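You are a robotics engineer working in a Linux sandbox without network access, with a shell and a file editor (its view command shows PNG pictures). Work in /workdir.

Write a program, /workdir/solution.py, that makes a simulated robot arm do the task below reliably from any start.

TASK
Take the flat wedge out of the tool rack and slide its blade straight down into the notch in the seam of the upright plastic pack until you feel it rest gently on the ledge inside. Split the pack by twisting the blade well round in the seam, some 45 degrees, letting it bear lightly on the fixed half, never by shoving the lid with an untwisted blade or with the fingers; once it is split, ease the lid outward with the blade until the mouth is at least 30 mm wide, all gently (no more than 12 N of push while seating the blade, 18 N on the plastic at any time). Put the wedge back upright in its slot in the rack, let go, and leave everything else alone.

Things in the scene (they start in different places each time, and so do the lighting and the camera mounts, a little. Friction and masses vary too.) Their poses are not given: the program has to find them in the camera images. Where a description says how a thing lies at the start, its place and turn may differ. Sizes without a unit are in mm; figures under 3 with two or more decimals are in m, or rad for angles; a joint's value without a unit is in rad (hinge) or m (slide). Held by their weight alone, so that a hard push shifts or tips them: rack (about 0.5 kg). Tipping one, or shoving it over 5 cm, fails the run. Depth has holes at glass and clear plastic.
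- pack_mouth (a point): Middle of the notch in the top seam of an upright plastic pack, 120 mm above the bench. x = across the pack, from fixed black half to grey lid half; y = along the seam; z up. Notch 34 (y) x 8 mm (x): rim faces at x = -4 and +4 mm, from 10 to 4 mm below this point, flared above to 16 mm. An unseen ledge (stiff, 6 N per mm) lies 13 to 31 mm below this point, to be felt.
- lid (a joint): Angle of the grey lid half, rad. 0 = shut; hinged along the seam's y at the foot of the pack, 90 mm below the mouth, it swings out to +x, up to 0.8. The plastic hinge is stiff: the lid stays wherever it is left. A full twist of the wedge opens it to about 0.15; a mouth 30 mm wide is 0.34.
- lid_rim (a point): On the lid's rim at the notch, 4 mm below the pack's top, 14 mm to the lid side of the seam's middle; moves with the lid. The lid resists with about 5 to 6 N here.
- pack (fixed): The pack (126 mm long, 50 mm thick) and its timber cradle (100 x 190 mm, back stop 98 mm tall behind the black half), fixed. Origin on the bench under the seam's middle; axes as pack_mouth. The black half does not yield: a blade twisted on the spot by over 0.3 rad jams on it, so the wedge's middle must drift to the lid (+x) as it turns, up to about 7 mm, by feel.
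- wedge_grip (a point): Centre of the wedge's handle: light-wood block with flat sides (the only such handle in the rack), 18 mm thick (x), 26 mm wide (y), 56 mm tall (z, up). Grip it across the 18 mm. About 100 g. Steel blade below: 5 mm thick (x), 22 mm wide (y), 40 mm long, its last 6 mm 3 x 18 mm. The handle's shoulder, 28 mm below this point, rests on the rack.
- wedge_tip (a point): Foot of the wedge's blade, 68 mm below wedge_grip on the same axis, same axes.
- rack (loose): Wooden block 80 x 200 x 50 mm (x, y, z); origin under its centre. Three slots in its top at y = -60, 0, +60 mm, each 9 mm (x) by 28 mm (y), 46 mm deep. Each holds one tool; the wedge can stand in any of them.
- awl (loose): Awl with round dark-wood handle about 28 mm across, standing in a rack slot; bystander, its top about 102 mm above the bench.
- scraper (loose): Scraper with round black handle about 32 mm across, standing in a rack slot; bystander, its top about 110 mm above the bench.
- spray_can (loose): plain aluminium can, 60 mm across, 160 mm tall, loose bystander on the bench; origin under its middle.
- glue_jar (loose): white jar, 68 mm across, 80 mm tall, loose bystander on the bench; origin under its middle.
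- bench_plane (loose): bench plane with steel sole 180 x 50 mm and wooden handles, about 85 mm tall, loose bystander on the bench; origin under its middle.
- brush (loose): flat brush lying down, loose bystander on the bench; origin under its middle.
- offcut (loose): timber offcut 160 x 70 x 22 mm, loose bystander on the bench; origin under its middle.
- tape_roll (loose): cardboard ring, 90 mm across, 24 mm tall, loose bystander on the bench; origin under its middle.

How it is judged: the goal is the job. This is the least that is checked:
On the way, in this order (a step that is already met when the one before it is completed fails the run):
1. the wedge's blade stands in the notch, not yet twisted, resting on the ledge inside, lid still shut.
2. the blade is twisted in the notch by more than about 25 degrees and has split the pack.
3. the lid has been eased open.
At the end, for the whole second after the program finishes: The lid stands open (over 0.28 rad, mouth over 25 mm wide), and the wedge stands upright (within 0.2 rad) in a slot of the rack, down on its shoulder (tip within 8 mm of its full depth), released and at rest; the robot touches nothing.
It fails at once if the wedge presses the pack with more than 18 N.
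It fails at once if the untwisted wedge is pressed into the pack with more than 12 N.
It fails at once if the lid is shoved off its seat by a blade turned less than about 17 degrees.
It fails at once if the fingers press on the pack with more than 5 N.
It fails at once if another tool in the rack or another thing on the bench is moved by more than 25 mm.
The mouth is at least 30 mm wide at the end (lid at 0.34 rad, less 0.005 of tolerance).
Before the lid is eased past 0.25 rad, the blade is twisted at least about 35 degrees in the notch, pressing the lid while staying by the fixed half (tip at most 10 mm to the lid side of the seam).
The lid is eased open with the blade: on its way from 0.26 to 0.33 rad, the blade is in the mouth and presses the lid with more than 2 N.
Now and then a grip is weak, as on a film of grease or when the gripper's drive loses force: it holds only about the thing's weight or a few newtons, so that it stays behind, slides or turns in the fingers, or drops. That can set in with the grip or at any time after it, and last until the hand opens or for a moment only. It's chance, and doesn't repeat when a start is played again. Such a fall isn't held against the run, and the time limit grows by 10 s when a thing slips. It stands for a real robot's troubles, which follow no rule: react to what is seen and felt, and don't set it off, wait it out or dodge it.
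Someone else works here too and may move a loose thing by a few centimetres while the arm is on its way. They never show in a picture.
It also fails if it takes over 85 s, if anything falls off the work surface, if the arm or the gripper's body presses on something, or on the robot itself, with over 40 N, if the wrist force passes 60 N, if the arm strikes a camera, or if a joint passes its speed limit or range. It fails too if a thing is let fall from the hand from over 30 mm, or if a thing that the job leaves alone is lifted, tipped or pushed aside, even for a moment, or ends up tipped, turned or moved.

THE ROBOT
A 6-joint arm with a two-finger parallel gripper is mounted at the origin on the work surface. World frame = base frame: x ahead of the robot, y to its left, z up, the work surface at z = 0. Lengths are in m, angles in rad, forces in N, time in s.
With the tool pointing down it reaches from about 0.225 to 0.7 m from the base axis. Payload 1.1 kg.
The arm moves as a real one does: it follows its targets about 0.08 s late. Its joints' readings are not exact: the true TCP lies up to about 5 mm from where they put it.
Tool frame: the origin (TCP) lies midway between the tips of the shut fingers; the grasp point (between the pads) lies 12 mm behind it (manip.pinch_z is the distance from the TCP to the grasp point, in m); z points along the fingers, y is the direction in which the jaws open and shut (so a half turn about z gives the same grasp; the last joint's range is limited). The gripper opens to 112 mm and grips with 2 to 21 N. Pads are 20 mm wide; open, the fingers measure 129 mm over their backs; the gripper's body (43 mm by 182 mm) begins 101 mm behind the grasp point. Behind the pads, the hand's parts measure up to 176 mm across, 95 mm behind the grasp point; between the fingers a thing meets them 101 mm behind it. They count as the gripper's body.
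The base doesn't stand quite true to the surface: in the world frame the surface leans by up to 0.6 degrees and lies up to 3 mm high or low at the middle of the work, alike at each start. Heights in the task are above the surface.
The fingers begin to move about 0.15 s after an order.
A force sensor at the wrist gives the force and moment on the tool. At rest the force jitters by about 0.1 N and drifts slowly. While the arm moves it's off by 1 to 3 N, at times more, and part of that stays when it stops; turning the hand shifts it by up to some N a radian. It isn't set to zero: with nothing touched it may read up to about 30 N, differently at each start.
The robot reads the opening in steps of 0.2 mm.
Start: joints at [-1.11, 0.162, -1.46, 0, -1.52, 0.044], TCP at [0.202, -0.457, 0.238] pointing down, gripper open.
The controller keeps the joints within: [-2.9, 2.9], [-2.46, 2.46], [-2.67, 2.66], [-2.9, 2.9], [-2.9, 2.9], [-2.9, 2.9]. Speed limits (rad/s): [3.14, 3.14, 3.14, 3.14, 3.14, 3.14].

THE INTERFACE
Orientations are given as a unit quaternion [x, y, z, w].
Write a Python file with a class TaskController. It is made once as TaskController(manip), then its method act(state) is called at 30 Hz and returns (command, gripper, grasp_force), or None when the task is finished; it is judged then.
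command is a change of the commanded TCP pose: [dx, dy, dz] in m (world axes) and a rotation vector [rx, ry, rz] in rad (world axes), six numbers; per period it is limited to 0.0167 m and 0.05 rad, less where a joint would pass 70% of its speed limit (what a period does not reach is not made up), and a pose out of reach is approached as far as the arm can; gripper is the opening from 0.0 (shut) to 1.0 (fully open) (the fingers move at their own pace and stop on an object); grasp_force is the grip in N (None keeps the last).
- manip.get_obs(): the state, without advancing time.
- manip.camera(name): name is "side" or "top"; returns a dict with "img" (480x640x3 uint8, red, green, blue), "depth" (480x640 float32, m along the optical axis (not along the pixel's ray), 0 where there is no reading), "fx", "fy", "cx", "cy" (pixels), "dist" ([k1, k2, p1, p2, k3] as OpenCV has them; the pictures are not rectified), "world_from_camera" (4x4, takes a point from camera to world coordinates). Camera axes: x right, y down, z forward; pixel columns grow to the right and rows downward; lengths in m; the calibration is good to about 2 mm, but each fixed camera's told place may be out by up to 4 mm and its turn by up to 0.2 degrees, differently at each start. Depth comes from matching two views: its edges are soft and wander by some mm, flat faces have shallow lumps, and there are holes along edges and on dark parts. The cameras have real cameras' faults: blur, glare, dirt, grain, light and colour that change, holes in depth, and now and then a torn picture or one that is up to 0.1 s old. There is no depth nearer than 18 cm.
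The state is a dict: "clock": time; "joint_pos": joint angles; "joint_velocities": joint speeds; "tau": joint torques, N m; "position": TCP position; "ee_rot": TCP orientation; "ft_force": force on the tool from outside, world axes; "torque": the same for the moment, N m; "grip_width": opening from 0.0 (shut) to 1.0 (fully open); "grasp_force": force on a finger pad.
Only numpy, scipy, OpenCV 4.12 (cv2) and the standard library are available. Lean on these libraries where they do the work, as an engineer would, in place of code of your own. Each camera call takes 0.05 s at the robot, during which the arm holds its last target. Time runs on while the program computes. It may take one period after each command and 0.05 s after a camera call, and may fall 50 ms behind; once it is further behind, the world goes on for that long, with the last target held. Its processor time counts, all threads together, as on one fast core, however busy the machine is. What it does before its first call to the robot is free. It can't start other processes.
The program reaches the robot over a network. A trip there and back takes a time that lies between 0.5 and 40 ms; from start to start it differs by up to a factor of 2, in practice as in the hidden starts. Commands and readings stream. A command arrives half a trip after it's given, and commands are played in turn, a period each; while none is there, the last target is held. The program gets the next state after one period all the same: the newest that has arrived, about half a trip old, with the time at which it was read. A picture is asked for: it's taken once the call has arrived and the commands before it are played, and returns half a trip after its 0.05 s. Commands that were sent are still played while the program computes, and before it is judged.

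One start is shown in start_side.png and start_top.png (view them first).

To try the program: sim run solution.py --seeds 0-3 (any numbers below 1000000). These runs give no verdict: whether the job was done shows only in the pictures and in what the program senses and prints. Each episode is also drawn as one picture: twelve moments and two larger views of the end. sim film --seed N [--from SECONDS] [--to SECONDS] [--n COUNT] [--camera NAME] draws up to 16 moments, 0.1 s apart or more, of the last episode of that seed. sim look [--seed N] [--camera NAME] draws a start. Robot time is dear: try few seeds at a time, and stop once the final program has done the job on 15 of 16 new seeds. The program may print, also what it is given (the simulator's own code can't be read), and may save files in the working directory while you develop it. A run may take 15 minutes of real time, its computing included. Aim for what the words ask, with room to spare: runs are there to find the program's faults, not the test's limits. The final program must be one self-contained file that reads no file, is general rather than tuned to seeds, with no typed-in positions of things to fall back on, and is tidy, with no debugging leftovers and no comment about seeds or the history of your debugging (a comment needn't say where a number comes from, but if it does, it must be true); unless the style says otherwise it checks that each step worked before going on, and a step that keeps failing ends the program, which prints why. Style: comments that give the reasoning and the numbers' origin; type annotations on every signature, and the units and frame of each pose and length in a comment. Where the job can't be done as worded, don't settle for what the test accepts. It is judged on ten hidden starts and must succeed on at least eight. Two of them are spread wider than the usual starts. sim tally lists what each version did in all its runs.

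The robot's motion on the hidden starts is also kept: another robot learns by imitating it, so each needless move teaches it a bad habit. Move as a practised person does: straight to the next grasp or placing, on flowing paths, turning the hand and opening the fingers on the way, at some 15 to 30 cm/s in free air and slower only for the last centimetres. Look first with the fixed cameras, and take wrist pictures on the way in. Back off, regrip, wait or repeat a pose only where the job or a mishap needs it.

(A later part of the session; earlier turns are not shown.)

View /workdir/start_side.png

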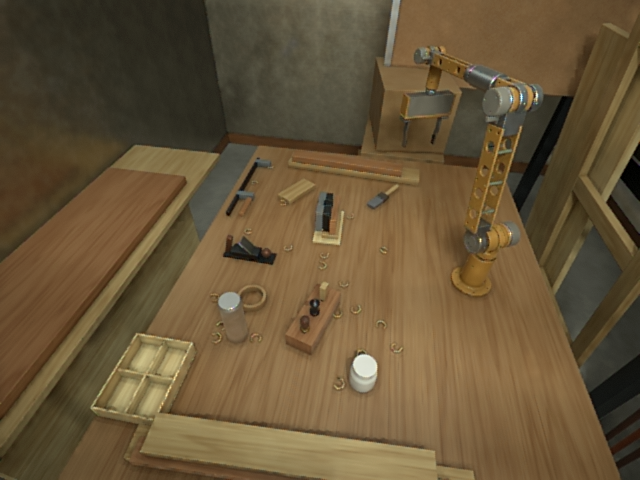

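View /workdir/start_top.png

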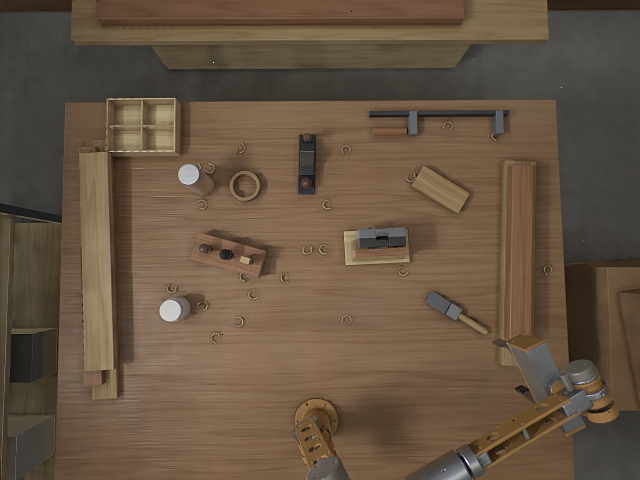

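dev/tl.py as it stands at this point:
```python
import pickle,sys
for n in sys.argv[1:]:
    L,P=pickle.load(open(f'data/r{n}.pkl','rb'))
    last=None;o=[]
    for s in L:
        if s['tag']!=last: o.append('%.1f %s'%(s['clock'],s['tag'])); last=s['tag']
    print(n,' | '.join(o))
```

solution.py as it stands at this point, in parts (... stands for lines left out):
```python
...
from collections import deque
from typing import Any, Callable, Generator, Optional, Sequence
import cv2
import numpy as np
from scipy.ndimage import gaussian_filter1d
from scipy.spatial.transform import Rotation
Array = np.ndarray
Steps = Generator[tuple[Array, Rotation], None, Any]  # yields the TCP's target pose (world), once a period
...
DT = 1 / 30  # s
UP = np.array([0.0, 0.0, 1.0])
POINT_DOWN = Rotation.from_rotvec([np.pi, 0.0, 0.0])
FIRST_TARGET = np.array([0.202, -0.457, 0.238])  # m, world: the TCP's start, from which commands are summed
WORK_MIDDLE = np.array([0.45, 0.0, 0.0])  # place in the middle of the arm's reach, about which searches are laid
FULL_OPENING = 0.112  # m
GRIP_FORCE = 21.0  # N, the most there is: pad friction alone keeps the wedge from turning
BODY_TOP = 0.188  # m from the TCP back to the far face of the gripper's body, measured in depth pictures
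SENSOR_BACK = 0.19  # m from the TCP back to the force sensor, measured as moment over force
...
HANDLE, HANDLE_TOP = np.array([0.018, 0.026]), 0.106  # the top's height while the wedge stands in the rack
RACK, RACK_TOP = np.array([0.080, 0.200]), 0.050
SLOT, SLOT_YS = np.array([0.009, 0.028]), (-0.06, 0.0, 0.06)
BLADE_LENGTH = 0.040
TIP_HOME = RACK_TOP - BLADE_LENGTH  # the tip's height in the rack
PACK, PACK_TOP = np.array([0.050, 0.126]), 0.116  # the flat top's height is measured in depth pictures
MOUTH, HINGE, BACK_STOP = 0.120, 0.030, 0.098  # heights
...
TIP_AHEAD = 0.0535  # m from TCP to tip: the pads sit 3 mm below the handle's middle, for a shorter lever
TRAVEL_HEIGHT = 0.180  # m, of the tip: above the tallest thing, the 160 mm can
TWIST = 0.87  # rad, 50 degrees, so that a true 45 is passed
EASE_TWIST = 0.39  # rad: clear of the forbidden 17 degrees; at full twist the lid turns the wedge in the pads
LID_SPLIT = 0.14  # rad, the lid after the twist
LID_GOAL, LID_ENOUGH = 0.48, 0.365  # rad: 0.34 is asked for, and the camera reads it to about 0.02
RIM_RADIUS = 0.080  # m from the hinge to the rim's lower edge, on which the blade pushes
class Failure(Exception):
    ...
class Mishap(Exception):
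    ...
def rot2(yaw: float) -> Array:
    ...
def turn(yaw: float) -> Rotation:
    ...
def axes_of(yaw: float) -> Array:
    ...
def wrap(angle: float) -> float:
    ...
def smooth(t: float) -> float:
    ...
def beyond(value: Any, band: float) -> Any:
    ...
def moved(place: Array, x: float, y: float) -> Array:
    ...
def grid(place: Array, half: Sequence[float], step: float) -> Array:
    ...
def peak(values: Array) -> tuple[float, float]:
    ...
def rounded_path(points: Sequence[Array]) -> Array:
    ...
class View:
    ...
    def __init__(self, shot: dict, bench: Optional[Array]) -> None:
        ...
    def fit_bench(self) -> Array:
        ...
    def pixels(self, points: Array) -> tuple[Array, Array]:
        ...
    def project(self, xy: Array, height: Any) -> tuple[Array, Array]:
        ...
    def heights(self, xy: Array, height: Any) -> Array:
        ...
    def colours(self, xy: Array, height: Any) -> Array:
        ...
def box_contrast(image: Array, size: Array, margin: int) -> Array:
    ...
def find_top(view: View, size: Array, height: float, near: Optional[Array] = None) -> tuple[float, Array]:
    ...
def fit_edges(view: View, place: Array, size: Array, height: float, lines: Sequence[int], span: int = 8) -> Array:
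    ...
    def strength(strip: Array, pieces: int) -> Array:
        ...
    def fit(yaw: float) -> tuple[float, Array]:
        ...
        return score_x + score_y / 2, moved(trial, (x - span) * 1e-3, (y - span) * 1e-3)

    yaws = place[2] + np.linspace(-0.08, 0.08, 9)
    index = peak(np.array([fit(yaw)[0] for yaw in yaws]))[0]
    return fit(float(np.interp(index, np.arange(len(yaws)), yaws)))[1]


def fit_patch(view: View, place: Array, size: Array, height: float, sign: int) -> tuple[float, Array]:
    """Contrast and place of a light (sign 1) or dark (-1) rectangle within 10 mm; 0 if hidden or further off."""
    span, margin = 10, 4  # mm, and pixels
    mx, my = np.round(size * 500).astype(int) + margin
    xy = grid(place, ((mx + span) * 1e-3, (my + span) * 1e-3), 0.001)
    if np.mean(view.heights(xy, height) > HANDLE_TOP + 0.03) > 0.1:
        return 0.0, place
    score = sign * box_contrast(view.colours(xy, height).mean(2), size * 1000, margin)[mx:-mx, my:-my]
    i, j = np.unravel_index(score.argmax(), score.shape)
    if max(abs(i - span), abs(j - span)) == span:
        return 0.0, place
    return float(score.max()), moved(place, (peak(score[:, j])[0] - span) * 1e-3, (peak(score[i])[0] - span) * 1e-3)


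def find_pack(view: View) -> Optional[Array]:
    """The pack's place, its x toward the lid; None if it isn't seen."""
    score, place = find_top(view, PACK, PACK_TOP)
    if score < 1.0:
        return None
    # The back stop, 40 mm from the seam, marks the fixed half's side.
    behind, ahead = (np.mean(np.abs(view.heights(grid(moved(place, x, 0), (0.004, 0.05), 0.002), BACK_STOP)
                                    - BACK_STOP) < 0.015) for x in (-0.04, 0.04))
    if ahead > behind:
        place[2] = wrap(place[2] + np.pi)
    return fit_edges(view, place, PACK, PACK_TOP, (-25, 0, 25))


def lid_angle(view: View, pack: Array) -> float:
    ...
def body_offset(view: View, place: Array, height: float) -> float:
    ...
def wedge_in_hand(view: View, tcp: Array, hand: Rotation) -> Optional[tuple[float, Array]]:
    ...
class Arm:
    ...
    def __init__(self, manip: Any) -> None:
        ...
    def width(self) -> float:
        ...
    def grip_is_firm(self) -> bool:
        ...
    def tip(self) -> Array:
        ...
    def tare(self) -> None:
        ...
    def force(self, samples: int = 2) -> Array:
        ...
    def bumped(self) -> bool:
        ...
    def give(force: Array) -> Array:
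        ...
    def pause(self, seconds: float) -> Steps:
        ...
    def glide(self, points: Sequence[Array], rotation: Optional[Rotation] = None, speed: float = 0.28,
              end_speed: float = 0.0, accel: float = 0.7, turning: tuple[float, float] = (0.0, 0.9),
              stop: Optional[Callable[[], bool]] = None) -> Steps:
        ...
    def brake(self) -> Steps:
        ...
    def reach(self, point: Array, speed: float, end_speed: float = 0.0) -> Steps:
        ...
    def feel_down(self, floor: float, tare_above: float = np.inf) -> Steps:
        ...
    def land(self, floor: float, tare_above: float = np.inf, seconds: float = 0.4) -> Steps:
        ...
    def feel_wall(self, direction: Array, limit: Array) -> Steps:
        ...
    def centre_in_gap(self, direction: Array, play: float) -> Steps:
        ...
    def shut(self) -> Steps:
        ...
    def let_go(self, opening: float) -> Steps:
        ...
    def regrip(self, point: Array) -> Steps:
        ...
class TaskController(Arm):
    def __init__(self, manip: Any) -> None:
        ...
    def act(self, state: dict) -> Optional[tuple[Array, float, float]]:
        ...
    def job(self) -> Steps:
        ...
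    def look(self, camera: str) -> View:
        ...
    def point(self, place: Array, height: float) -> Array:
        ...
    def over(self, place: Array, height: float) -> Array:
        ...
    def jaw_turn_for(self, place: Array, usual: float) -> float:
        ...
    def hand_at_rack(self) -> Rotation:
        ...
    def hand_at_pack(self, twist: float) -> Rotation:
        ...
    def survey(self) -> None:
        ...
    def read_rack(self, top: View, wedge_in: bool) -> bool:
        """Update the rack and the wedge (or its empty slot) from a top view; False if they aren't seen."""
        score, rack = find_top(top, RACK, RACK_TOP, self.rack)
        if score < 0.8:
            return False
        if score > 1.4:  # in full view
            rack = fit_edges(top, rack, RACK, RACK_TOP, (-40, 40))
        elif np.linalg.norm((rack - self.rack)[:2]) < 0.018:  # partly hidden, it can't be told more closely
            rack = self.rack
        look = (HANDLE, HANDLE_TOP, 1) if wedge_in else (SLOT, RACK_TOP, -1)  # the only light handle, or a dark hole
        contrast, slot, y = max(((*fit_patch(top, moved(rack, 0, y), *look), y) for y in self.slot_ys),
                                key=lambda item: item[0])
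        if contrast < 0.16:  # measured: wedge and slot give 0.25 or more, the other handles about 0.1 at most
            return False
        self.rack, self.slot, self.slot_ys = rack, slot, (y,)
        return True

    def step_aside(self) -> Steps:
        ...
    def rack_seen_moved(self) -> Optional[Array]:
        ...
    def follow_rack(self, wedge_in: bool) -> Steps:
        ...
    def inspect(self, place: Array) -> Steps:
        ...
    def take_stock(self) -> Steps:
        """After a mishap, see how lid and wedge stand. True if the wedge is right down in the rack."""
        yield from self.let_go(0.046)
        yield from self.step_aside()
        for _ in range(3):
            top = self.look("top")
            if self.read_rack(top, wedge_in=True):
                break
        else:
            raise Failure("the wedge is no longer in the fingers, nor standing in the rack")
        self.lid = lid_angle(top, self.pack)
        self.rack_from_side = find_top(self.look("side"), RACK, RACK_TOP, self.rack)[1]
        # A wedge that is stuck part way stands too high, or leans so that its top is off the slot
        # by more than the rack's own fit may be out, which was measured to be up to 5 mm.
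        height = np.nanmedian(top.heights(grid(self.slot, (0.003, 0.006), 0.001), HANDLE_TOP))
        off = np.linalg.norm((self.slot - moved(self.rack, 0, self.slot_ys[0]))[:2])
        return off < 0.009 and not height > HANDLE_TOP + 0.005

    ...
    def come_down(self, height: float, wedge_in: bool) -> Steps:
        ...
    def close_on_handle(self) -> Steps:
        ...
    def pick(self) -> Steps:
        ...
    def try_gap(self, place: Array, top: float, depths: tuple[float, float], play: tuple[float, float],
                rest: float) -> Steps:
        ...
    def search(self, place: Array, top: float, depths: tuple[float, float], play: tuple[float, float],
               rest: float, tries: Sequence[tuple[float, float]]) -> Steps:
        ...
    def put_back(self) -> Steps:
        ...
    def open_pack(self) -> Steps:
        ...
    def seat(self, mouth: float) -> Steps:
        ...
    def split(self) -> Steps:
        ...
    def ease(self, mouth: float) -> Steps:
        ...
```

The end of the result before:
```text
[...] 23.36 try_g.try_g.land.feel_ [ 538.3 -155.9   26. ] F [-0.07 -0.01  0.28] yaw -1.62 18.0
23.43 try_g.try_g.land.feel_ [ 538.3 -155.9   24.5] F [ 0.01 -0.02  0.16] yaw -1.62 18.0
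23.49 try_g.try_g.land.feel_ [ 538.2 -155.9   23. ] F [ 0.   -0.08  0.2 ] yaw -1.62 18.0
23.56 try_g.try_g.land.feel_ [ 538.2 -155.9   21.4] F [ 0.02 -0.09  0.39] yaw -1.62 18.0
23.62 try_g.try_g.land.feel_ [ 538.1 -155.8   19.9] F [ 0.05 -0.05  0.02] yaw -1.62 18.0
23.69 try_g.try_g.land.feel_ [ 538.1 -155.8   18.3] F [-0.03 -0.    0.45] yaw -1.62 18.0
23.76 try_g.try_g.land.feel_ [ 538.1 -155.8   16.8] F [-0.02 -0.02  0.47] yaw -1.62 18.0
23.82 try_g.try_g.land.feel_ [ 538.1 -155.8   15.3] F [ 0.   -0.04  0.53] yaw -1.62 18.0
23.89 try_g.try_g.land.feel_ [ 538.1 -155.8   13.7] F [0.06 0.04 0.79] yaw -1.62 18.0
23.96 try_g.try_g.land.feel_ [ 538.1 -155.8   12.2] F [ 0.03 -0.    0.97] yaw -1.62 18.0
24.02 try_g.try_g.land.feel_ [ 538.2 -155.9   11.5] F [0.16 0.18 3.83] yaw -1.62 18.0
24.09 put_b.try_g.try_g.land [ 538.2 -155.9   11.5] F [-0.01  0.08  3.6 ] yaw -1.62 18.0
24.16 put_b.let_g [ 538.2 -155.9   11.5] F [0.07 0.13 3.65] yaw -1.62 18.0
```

```bash
cd /workdir && cat > dev/sl.py <<'E'
import pickle,sys,numpy as np,cv2
sys.path.insert(0,'.')
from solution import *
np.set_printoptions(suppress=True,precision=1,linewidth=200)
rows=[]
for n in range(0,42):
    try: L,P=pickle.load(open(f'data/r{n}.pkl','rb'))
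    except Exception as e: continue
    tag=lambda st:[s['tag'] for s in L if s['clock']>=st['clock']][0] if st else ''
    tops=[(st,c) for nm,st,c in P if nm=='top']
    after=[(st,c) for st,c in tops if st and tag(st).startswith('put_b.come') and st['clock']>10]
    if not after: continue
    v0=View(tops[0][1],None); v1=View(after[0][1],v0.bench)
    c=TaskController(None); c.rack=find_top(v0,RACK,RACK_TOP)[1]
    if not c.read_rack(v0,True): continue
    r0,h=c.rack.copy(),c.slot.copy()
    ok=c.read_rack(v1,False); r1,s=c.rack.copy(),c.slot.copy()
    loc=lambda p:(rot2(-r0[2])@(p[:2]-moved(r0,0,c.slot_ys[0])[:2]))*1e3
    g=grid(r0,(0.05,0.11),0.001)
    a,b=[v.colours(g,RACK_TOP).mean(2) for v in (v0,v1)]
    print(n,ok,'rack',r0*[1e3,1e3,57.3],'y',c.slot_ys,'handle',loc(h),'slot',loc(s),'diff',loc(s)-loc(h),'rackmove',loc(moved(r1,0,c.slot_ys[0])))
    if n>=26:
        g=grid(h,(0.025,0.035),0.00025)
        ims=[cv2.remap(v.image,v.project(g,z)[0],None,cv2.INTER_CUBIC) for v,z in((v0,HANDLE_TOP),(v1,RACK_TOP))]
        for im in ims:
            cv2.drawMarker(im,(140,100),(255,0,0),cv2.MARKER_CROSS,10)
        d=(loc(s)-loc(h))*4
        cv2.rectangle(ims[1],(int(140+d[1]-56),int(100+d[0]-18)),(int(140+d[1]+56),int(100+d[0]+18)),(0,255,0))
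        cv2.putText(ims[0],str(n),(5,20),0,0.7,(255,255,0),2)
        rows.append(np.hstack(ims))
while len(rows)%3: rows.append(rows[0]*0)
cv2.imwrite('pics/sl.png',np.vstack([np.hstack(rows[i:i+3]) for i in range(0,len(rows),3)])[...,::-1])
print(v0.eye)
E
python3 dev/sl.py
```

View /workdir/pics/sl.png

```text
3 True rack [ 595.3 -176.5  -18. ] y (-0.06,) handle [0.4 1.6] slot [ 1.4 -1. ] diff [ 0.9 -2.6] rackmove [ 0.3 -0. ]
4 True rack [ 558.  -249.2  -13.5] y (0.06,) handle [-0.1  1.1] slot [-0.6  0.5] diff [-0.5 -0.6] rackmove [-0.1  1.1]
5 True rack [537.9 141.6 -13.9] y (0.06,) handle [-0.1  3.2] slot [-0.9  2.1] diff [-0.8 -1. ] rackmove [ 0. -0.]
6 True rack [552.9 183.9 -18.4] y (-0.06,) handle [0.  1.2] slot [0.3 0.6] diff [ 0.3 -0.6] rackmove [-0.1  0.1]
7 True rack [ 543.1 -240.5   -5.2] y (0.0,) handle [0.2 0.6] slot [ 0.6 -1.1] diff [ 0.4 -1.7] rackmove [ 0.  -0.1]
8 True rack [ 634.3 -177.8   -6.5] y (-0.06,) handle [0.5 0.7] slot [-0.  -1.2] diff [-0.6 -1.9] rackmove [ 1.3 -0.2]
9 True rack [603.9 147.   11.6] y (0.06,) handle [-1.8  1. ] slot [-0.9  1.7] diff [1.  0.6] rackmove [-0. -0.]
10 True rack [624.3 179.3  17.1] y (0.0,) handle [-0.4  1. ] slot [0.2 1. ] diff [ 0.6 -0.1] rackmove [-0.2 -0.3]
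11 True rack [ 535.1 -231.9   13.8] y (0.0,) handle [ 0.2 -4.2] slot [-1.1 -4.5] diff [-1.3 -0.4] rackmove [ 0.  -5.1]
12 True rack [ 481.2 -135.8  -15.1] y (0.06,) handle [-1.   1.3] slot [-1.8  0.5] diff [-0.8 -0.8] rackmove [-0.5  0.4]
14 True rack [ 481.2 -135.8  -15.1] y (0.06,) handle [-1.   1.3] slot [-2.5  3.7] diff [-1.5  2.4] rackmove [-1.7  1.6]
15 True rack [550.9 222.2 -14.9] y (0.06,) handle [-0.1  0.3] slot [-2.4  0.6] diff [-2.3  0.2] rackmove [-2.3 -0.4]
16 True rack [ 603.  -171.5  -11.2] y (0.0,) handle [-0.3  1.9] slot [-0.4  0.1] diff [-0.1 -1.9] rackmove [0. 0.]
17 True rack [ 570.1 -244.   -15.5] y (0.06,) handle [-1.8  3.2] slot [-0.5  0.9] diff [ 1.2 -2.4] rackmove [-0.1  0.6]
18 True rack [554.3 178.1  19.6] y (-0.06,) handle [0.7 0.8] slot [ 0.2 -0.2] diff [-0.5 -1. ] rackmove [0.2 0. ]
19 True rack [621.  155.7  13.4] y (0.06,) handle [0.2 1.5] slot [0.  2.3] diff [-0.2  0.9] rackmove [ 0.2 -0.1]
20 True rack [590.9 185.3 -16.6] y (0.06,) handle [-0.1  0.5] slot [-0.5  0.3] diff [-0.4 -0.2] rackmove [-0.1  0. ]
21 True rack [ 562.1 -300.7   11.3] y (0.0,) handle [0.2 1. ] slot [1.1 0.2] diff [ 0.9 -0.8] rackmove [1.  0.2]
27 True rack [ 570.1 -244.   -15.5] y (0.06,) handle [-1.8  3.2] slot [-0.7  0.8] diff [ 1.1 -2.4] rackmove [-0.1  0.7]
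28 True rack [590.9 185.3 -16.6] y (0.06,) handle [-0.1  0.5] slot [-1.   0.2] diff [-0.9 -0.3] rackmove [-0.2  0. ]
29 True rack [ 495.1 -185.    -4.6] y (0.06,) handle [0.9 2.6] slot [-0.3  1.3] diff [-1.3 -1.4] rackmove [-0.  0.]
30 True rack [ 577.1 -214.3  -13.4] y (0.0,) handle [0.1 2.3] slot [0.2 1.5] diff [ 0.1 -0.8] rackmove [-0.2  0.1]
31 True rack [552.2 252.5 -12.2] y (0.0,) handle [ 1.1 -0.3] slot [ 1.4 -0. ] diff [0.2 0.3] rackmove [0. 0.]
33 True rack [ 499.5 -179.7   18.7] y (-0.06,) handle [-0.2  1.4] slot [-0.7  0. ] diff [-0.5 -1.3] rackmove [-0.1  0. ]
34 True rack [ 570.1 -244.   -15.5] y (0.06,) handle [-1.8  3.2] slot [-0.5  0.9] diff [ 1.3 -2.4] rackmove [-0.1  0.4]
35 True rack [ 654.5 -199.9  -15.5] y (-0.06,) handle [-0.1  1.3] slot [0.4 0.2] diff [ 0.5 -1.1] rackmove [-0.  -0.1]
36 True rack [592.2 127.9   7.1] y (0.06,) handle [0.2 0.8] slot [-0.   0.4] diff [-0.2 -0.3] rackmove [ 0.2 -0.1]
37 True rack [555.4 211.4   1.4] y (-0.06,) handle [-0.   0.6] slot [-0.9  1.1] diff [-0.9  0.4] rackmove [ 0.1 -0.2]
38 True rack [624.  105.2 -13.6] y (0.06,) handle [-0.2  2.3] slot [0.4 2.4] diff [0.5 0.1] rackmove [0.1 3.3]
40 True rack [ 530.8 -157.4   -3.1] y (0.0,) handle [-0.8  6. ] slot [-1.2  1.4] diff [-0.4 -4.7] rackmove [ 0.1 -0.1]
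41 True rack [ 557.5 -180.9    1.5] y (0.0,) handle [-1.   6.8] slot [-1.2  0.1] diff [-0.2 -6.7] rackmove [0.  0.7]
[ 0.4 -0.   1.3]
```

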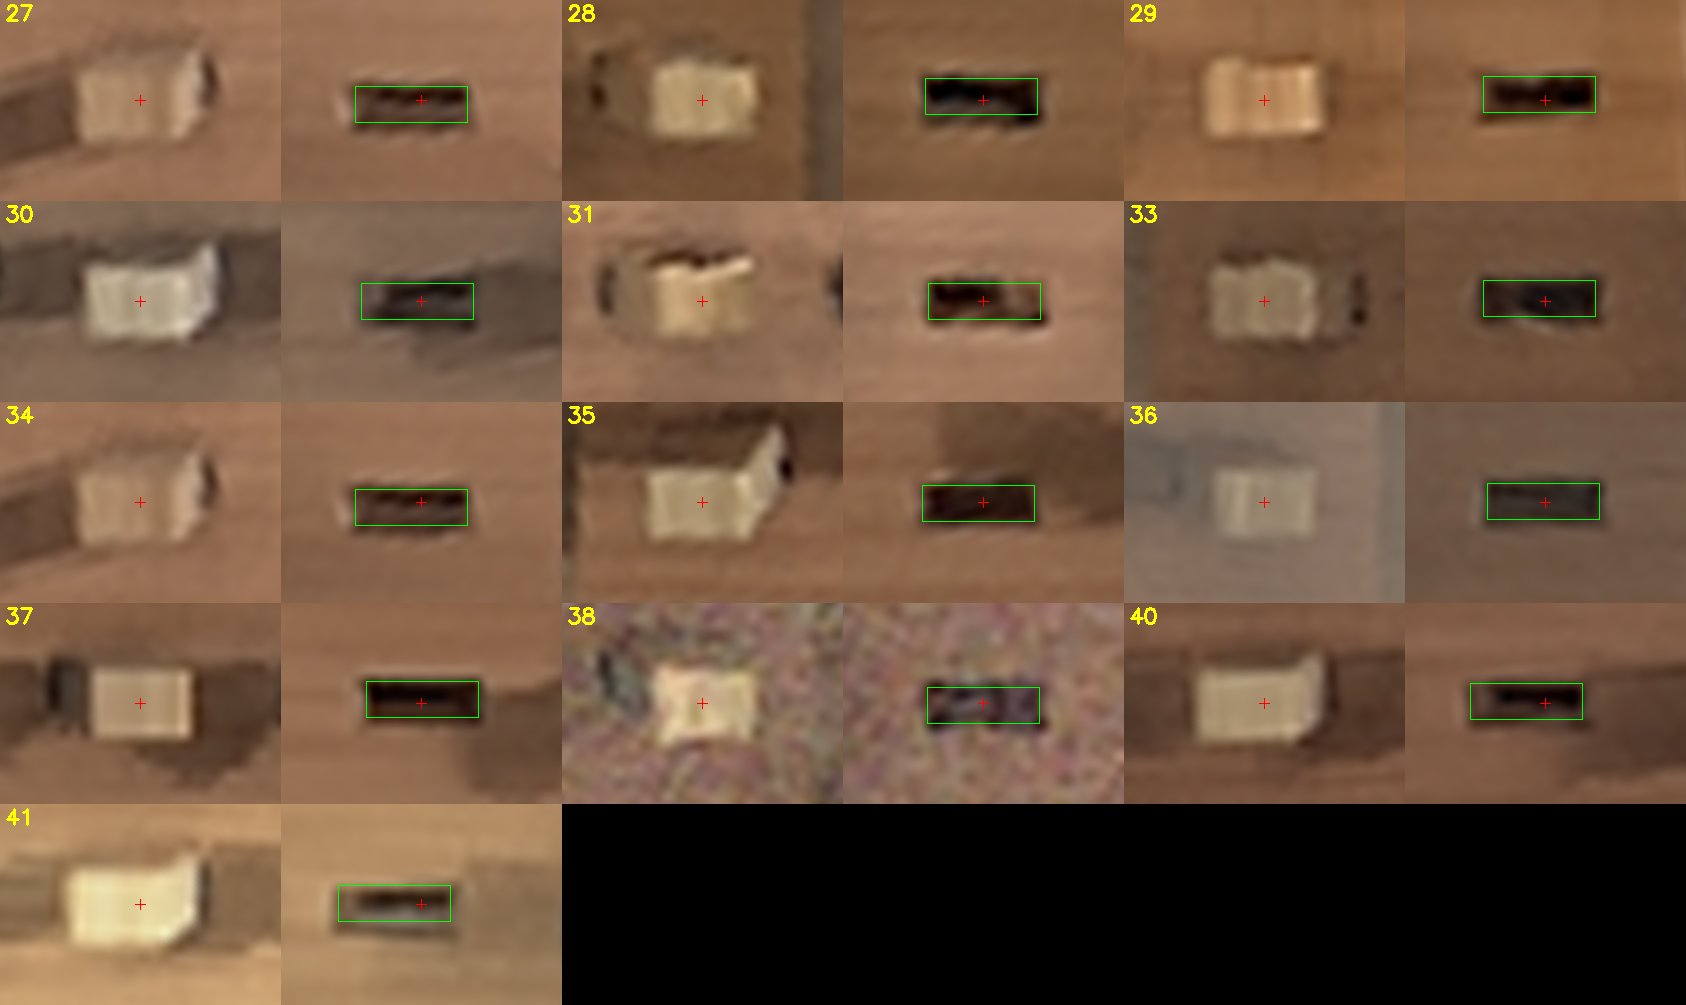

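```bash
cd /workdir && cp solution.py dev/v18.py && python3 - <<'E'
s=open('solution.py').read()
a=s.index("def fit_patch("); b=s.index("    i, j = np.unravel_index(score.argmax()")
s=s[:a]+'''def fit_patch(view: View, place: Array, size: Array, height: float, sign: int) -> tuple[float, Array]:
    """Contrast and place of a light (sign 1) or dark (-1) rectangle within 10 mm; 0 if hidden or further off.

    It is the top of a block that stands on the rack, or lies in the rack's top.
    """
    span, margin = 10, 0.004  # pixels of 1 mm, and m
    # Seen aslant, a block shows its sides, which may be light or dark, so they count neither for nor against.
    foot = rot2(-place[2]) @ (view.eye[:2] - place[:2]) * (height - RACK_TOP) / (view.eye[2] - RACK_TOP)
    half = np.round(size / 2 + np.abs(foot) + margin, 3)
    xy = grid(place, half + span * 1e-3, 0.001)
    if np.mean(view.heights(xy, height) > HANDLE_TOP + 0.03) > 0.1:
        return 0.0, place
    local = grid(np.zeros(3), half, 0.001)
    outside = np.array([(np.abs(local - share * foot) - size / 2).max(-1) for share in np.linspace(0, 1, 8)])  # m
    top, ring = outside[0] < 1e-4, (outside.min(0) > 1e-4) & (outside.min(0) < margin + 1e-4)
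    weights = (top / top.sum() - ring / ring.sum()).astype(np.float32)
    score = sign * cv2.matchTemplate(view.colours(xy, height).mean(2), weights, cv2.TM_CCORR)
'''+s[b:]
open('solution.py','w').write(s)
E
python3 dev/sl.py; cat > dev/ct.py <<'E'
import pickle,sys,glob,numpy as np
sys.path.insert(0,'.')
from solution import *
np.set_printoptions(suppress=True,precision=2,linewidth=200)
o=[]
for n in range(42):
    L,P=pickle.load(open(f'data/r{n}.pkl','rb'))
    v=View(P[0][2],None); r=fit_edges(v,find_top(v,RACK,RACK_TOP)[1],RACK,RACK_TOP,(-40,40))
    o.append(sorted(fit_patch(v,moved(r,0,y),HANDLE,HANDLE_TOP,1)[0] for y in SLOT_YS)[::-1][:2])
print(np.array(o).T)
E
python3 dev/ct.py; ls data | head -60
```

```text
3 True rack [ 595.3 -176.5  -18. ] y (-0.06,) handle [0.7 0.2] slot [ 1.4 -1. ] diff [ 0.6 -1.2] rackmove [ 0.3 -0. ]
4 True rack [ 558.  -249.2  -13.5] y (0.06,) handle [1.  0.6] slot [-0.6  0.5] diff [-1.6 -0.2] rackmove [-0.1  1.1]
5 True rack [537.9 141.6 -13.9] y (0.06,) handle [-0.2  4. ] slot [-0.9  2.1] diff [-0.7 -1.8] rackmove [ 0. -0.]
6 True rack [552.9 183.9 -18.4] y (-0.06,) handle [0.9 2. ] slot [0.3 0.6] diff [-0.6 -1.4] rackmove [-0.1  0.1]
7 True rack [ 543.1 -240.5   -5.2] y (0.0,) handle [ 0.7 -0.1] slot [ 0.6 -1.1] diff [-0.1 -1. ] rackmove [ 0.  -0.1]
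8 True rack [ 634.3 -177.8   -6.5] y (-0.06,) handle [0.5 0.2] slot [-0.  -1.2] diff [-0.6 -1.4] rackmove [ 1.3 -0.2]
9 True rack [603.9 147.   11.6] y (0.06,) handle [-1.2  1.4] slot [-0.9  1.7] diff [0.3 0.3] rackmove [-0. -0.]
10 True rack [624.3 179.3  17.1] y (0.0,) handle [0.2 1.6] slot [0.2 1. ] diff [ 0.  -0.6] rackmove [-0.2 -0.3]
11 True rack [ 535.1 -231.9   13.8] y (0.0,) handle [ 0.8 -5. ] slot [-1.1 -4.5] diff [-1.8  0.4] rackmove [ 0.  -5.1]
12 True rack [ 481.2 -135.8  -15.1] y (0.06,) handle [-0.4  0.6] slot [-1.8  0.5] diff [-1.3 -0.2] rackmove [-0.5  0.4]
14 True rack [ 481.2 -135.8  -15.1] y (0.06,) handle [-0.4  0.6] slot [-2.5  3.7] diff [-2.  3.] rackmove [-1.7  1.6]
15 True rack [550.9 222.2 -14.9] y (0.06,) handle [-0.1  1.4] slot [-2.4  0.6] diff [-2.3 -0.8] rackmove [-2.3 -0.4]
16 True rack [ 603.  -171.5  -11.2] y (0.0,) handle [0.4 0.6] slot [-0.4  0.1] diff [-0.8 -0.6] rackmove [0. 0.]
17 True rack [ 570.1 -244.   -15.5] y (0.06,) handle [-0.1  0.5] slot [-0.5  0.9] diff [-0.4  0.4] rackmove [-0.1  0.6]
18 True rack [554.3 178.1  19.6] y (-0.06,) handle [1.5 1.2] slot [ 0.2 -0.2] diff [-1.3 -1.4] rackmove [0.2 0. ]
19 True rack [621.  155.7  13.4] y (0.06,) handle [0.6 2. ] slot [0.  2.3] diff [-0.6  0.3] rackmove [ 0.2 -0.1]
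20 True rack [590.9 185.3 -16.6] y (0.06,) handle [0.4 1.1] slot [-0.5  0.3] diff [-0.9 -0.8] rackmove [-0.1  0. ]
21 True rack [ 562.1 -300.7   11.3] y (0.0,) handle [0.8 0.3] slot [1.1 0.2] diff [ 0.3 -0.1] rackmove [1.  0.2]
27 True rack [ 570.1 -244.   -15.5] y (0.06,) handle [-0.1  0.5] slot [-0.7  0.8] diff [-0.5  0.3] rackmove [-0.1  0.7]
28 True rack [590.9 185.3 -16.6] y (0.06,) handle [0.4 1.1] slot [-1.   0.2] diff [-1.4 -0.9] rackmove [-0.2  0. ]
29 True rack [ 495.1 -185.    -4.6] y (0.06,) handle [1.3 1.2] slot [-0.3  1.3] diff [-1.6  0.1] rackmove [-0.  0.]
30 True rack [ 577.1 -214.3  -13.4] y (0.0,) handle [1. 2.] slot [0.2 1.5] diff [-0.8 -0.5] rackmove [-0.2  0.1]
31 True rack [552.2 252.5 -12.2] y (0.0,) handle [1.8 2.1] slot [ 1.4 -0. ] diff [-0.4 -2.1] rackmove [0. 0.]
33 True rack [ 499.5 -179.7   18.7] y (-0.06,) handle [-0.2  0.1] slot [-0.7  0. ] diff [-0.5 -0.1] rackmove [-0.1  0. ]
34 True rack [ 570.1 -244.   -15.5] y (0.06,) handle [-0.1  0.5] slot [-0.5  0.9] diff [-0.4  0.4] rackmove [-0.1  0.4]
35 True rack [ 654.5 -199.9  -15.5] y (-0.06,) handle [0.7 0.7] slot [0.4 0.2] diff [-0.3 -0.4] rackmove [-0.  -0.1]
36 True rack [592.2 127.9   7.1] y (0.06,) handle [1.5 1.4] slot [-0.   0.4] diff [-1.5 -0.9] rackmove [ 0.2 -0.1]
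37 True rack [555.4 211.4   1.4] y (-0.06,) handle [0.1 1.1] slot [-0.9  1.1] diff [-1.  -0.1] rackmove [ 0.1 -0.2]
38 True rack [624.  105.2 -13.6] y (0.06,) handle [0.6 3.1] slot [0.4 2.4] diff [-0.2 -0.7] rackmove [0.1 3.3]
40 True rack [ 530.8 -157.4   -3.1] y (0.0,) handle [0.3 2. ] slot [-1.2  1.4] diff [-1.5 -0.6] rackmove [ 0.1 -0.1]
41 True rack [ 557.5 -180.9    1.5] y (0.0,) handle [0.4 1.9] slot [-1.2  0.1] diff [-1.6 -1.8] rackmove [0.  0.7]
[ 0.4 -0.   1.3]
[[0.57 0.42 0.52 0.57 0.39 0.32 0.47 0.54 0.45 0.4  0.36 0.38 0.4  0.39 0.4  0.64 0.46 0.24 0.48 0.51 0.49 0.59 0.46 0.51 0.24 0.49 0.54 0.24 0.49 0.34 0.55 0.26 0.4  0.4  0.24 0.55 0.17 0.49 0.41
  0.48 0.57 0.44]
 [0.   0.   0.11 0.   0.   0.   0.   0.   0.   0.   0.   0.   0.02 0.   0.02 0.   0.   0.   0.   0.   0.   0.   0.   0.   0.   0.   0.   0.   0.   0.   0.   0.   0.   0.   0.   0.   0.   0.   0.
  0.   0.   0.  ]]
c0.pkl
c1.pkl
c10.pkl
c11.pkl
c2.pkl
c3.pkl
c4.pkl
c5.pkl
c6.pkl
c7.pkl
c8.pkl
c9.pkl
e1.pkl
log.pkl
r0.pkl
r1.pkl
r10.pkl
r11.pkl
r12.pkl
r13.pkl
r14.pkl
r15.pkl
r16.pkl
r17.pkl
r18.pkl
r19.pkl
r2.pkl
r20.pkl
r21.pkl
r22.pkl
r23.pkl
r24.pkl
r25.pkl
r26.pkl
r27.pkl
r28.pkl
r29.pkl
r3.pkl
r30.pkl
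r31.pkl
r32.pkl
r33.pkl
r34.pkl
r35.pkl
r36.pkl
r37.pkl
r38.pkl
r39.pkl
r4.pkl
r40.pkl
r41.pkl
r5.pkl
r6.pkl
r7.pkl
r8.pkl
r9.pkl
```

```bash
cd /workdir && cat > dev/ct.py <<'E'
import pickle,sys,glob,numpy as np
sys.path.insert(0,'.');sys.path.insert(0,'dev')
from solution import *
import v18,time
np.set_printoptions(suppress=True,precision=2,linewidth=220)
o=[];e=[]
for n in range(42):
    L,P=pickle.load(open(f'data/r{n}.pkl','rb'))
    tag=lambda st:[s['tag'] for s in L if s['clock']>=st['clock']][0] if st else ''
    v=View(P[0][2],None); r=fit_edges(v,find_top(v,RACK,RACK_TOP)[1],RACK,RACK_TOP,(-40,40))
    t=time.process_time(); c=[fit_patch(v,moved(r,0,y),HANDLE,HANDLE_TOP,1)[0] for y in SLOT_YS]; t=time.process_time()-t
    y=SLOT_YS[np.argmax(c)]
    br=[v.colours(grid(moved(r,0,yy),(0.005,0.008),0.001),HANDLE_TOP).mean() for yy in SLOT_YS]
    o.append([max(c),v18.fit_patch(v,moved(r,0,y),HANDLE,HANDLE_TOP,1)[0],br[np.argmax(c)]-max(np.delete(br,np.argmax(c)))])
    after=[c for nm,st,c in P if nm=='top' and st and tag(st).startswith('put_b.come') and st['clock']>10]
    if after:
        v1=View(after[0],v.bench); e.append([fit_patch(v1,moved(r,0,y),HANDLE,HANDLE_TOP,1)[0],fit_patch(v1,moved(r,0,y),SLOT,RACK_TOP,-1)[0]])
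print(np.array(o).T);print(np.array(e).T,t)
E
python3 dev/ct.py
```

```text
[[0.57 0.42 0.52 0.57 0.39 0.32 0.47 0.54 0.45 0.4  0.36 0.38 0.4  0.39 0.4  0.64 0.46 0.24 0.48 0.51 0.49 0.59 0.46 0.51 0.24 0.49 0.54 0.24 0.49 0.34 0.55 0.26 0.4  0.4  0.24 0.55 0.17 0.49 0.41 0.48 0.57 0.44]
 [0.43 0.38 0.49 0.43 0.43 0.29 0.43 0.44 0.33 0.3  0.29 0.31 0.4  0.43 0.4  0.59 0.39 0.21 0.43 0.37 0.42 0.51 0.39 0.37 0.21 0.42 0.44 0.21 0.42 0.32 0.43 0.25 0.36 0.36 0.21 0.36 0.17 0.48 0.36 0.45 0.47 0.34]
 [0.78 0.8  0.69 0.78 0.75 0.43 0.51 0.87 0.74 0.73 0.56 0.61 0.55 0.75 0.55 0.52 0.57 0.65 0.67 0.73 0.71 0.93 0.57 0.73 0.65 0.71 0.87 0.65 0.71 0.61 0.84 0.49 0.52 0.52 0.65 0.64 0.41 0.64 0.75 0.76 0.73 0.67]]
[[0.   0.19 0.   0.   0.   0.15 0.   0.18 0.   0.   0.   0.25 0.18 0.18 0.14 0.15 0.   0.   0.   0.   0.   0.17 0.   0.   0.18 0.29 0.15 0.3  0.   0.25 0.  ]
 [0.38 0.47 0.77 0.63 0.73 0.29 0.38 0.62 0.8  0.39 0.41 1.15 0.36 0.55 0.32 0.44 0.84 0.79 0.51 0.87 0.87 0.41 0.73 0.67 0.54 0.78 0.47 0.93 0.37 0.64 0.39]] 0.006539110999999487
```

```bash
cd /workdir && python3 - <<'E'
s=open('solution.py').read()
def rep(a,b):
    global s
    assert s.count(a)==1,(a,s.count(a))
    s=s.replace(a,b)
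rep("""        if contrast < 0.16:  # measured: wedge and slot give 0.25 or more, the other handles about 0.1 at most
            return False
""","""        if contrast < 0.12:  # measured: the wedge gives 0.17 or more, its slot 0.29, the other handles 0.11 at most
            return False
        if wedge_in and handle_height(top, slot) < (RACK_TOP + HANDLE_TOP) / 2:  # wood by an empty slot looks light too
            return False
""")
rep("""        height = np.nanmedian(top.heights(grid(self.slot, (0.003, 0.006), 0.001), HANDLE_TOP))
""","")
rep("not height > HANDLE_TOP + 0.005","handle_height(top, self.slot) < HANDLE_TOP + 0.005")
rep("""def find_pack(""",'''def handle_height(view: View, place: Array) -> float:
    """The height (m) seen where the handle's top should be; that height itself if depth has a hole there."""
    seen = view.heights(grid(place, (0.003, 0.006), 0.001), HANDLE_TOP)
    return float(np.nanmedian(seen)) if np.isfinite(seen).any() else HANDLE_TOP


def find_pack(''')
open('solution.py','w').write(s)
E
cat > dev/ct.py <<'E'
import pickle,sys,glob,numpy as np
sys.path.insert(0,'.')
from solution import *
np.set_printoptions(suppress=True,precision=0,linewidth=220)
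o=[];e=[]
for n in range(42):
    L,P=pickle.load(open(f'data/r{n}.pkl','rb'))
    tag=lambda st:[s['tag'] for s in L if s['clock']>=st['clock']][0] if st else ''
    v=View(P[0][2],None); c=TaskController(None); c.rack=find_top(v,RACK,RACK_TOP)[1]; ok=c.read_rack(v,True)
    o.append([ok,handle_height(v,c.slot)*1e3])
    after=[k for nm,st,k in P if nm=='top' and st and tag(st).startswith('put_b.come') and st['clock']>10]
    if after:
        v1=View(after[0],v.bench); e.append([handle_height(v1,c.slot)*1e3,c.read_rack(v1,True)])
print(np.array(o).T);print(np.array(e).T)
E
python3 dev/ct.py; awk 'length>120{print FILENAME": "FNR}' solution.py
```

```text
[[  1.   1.   1.   1.   1.   1.   1.   1.   1.   1.   1.   1.   1.   1.   1.   1.   1.   1.   1.   1.   1.   1.   1.   1.   1.   1.   1.   1.   1.   1.   1.   1.   1.   1.   1.   1.   1.   1.   1.   1.   1.   1.]
 [107. 105. 104. 107. 102. 101. 102. 105. 101. 105. 100. 100. 108. 102. 108. 106. 104. 103. 101. 105.  98. 100. 104. 105. 103.  98. 105. 103.  98. 107. 101. 103. 105. 105. 103. 105. 103. 105. 106. 106. 103. 105.]]
[[50. 48. 41. 45. 54. 49. 43. 50. 44. 22. 42. 49. 45. 44. 50. 49. 49. 50. 43. 51. 43. 47. 38. 45. 48. 50. 45. 40. 46. 37. 43.]
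 [ 0.  0.  0.  0.  0.  0.  0.  0.  0.  0.  0.  0.  0.  0.  0.  0.  0.  0.  0.  0.  0.  0.  0.  0.  0.  0.  0.  0.  0.  0.  0.]]
```

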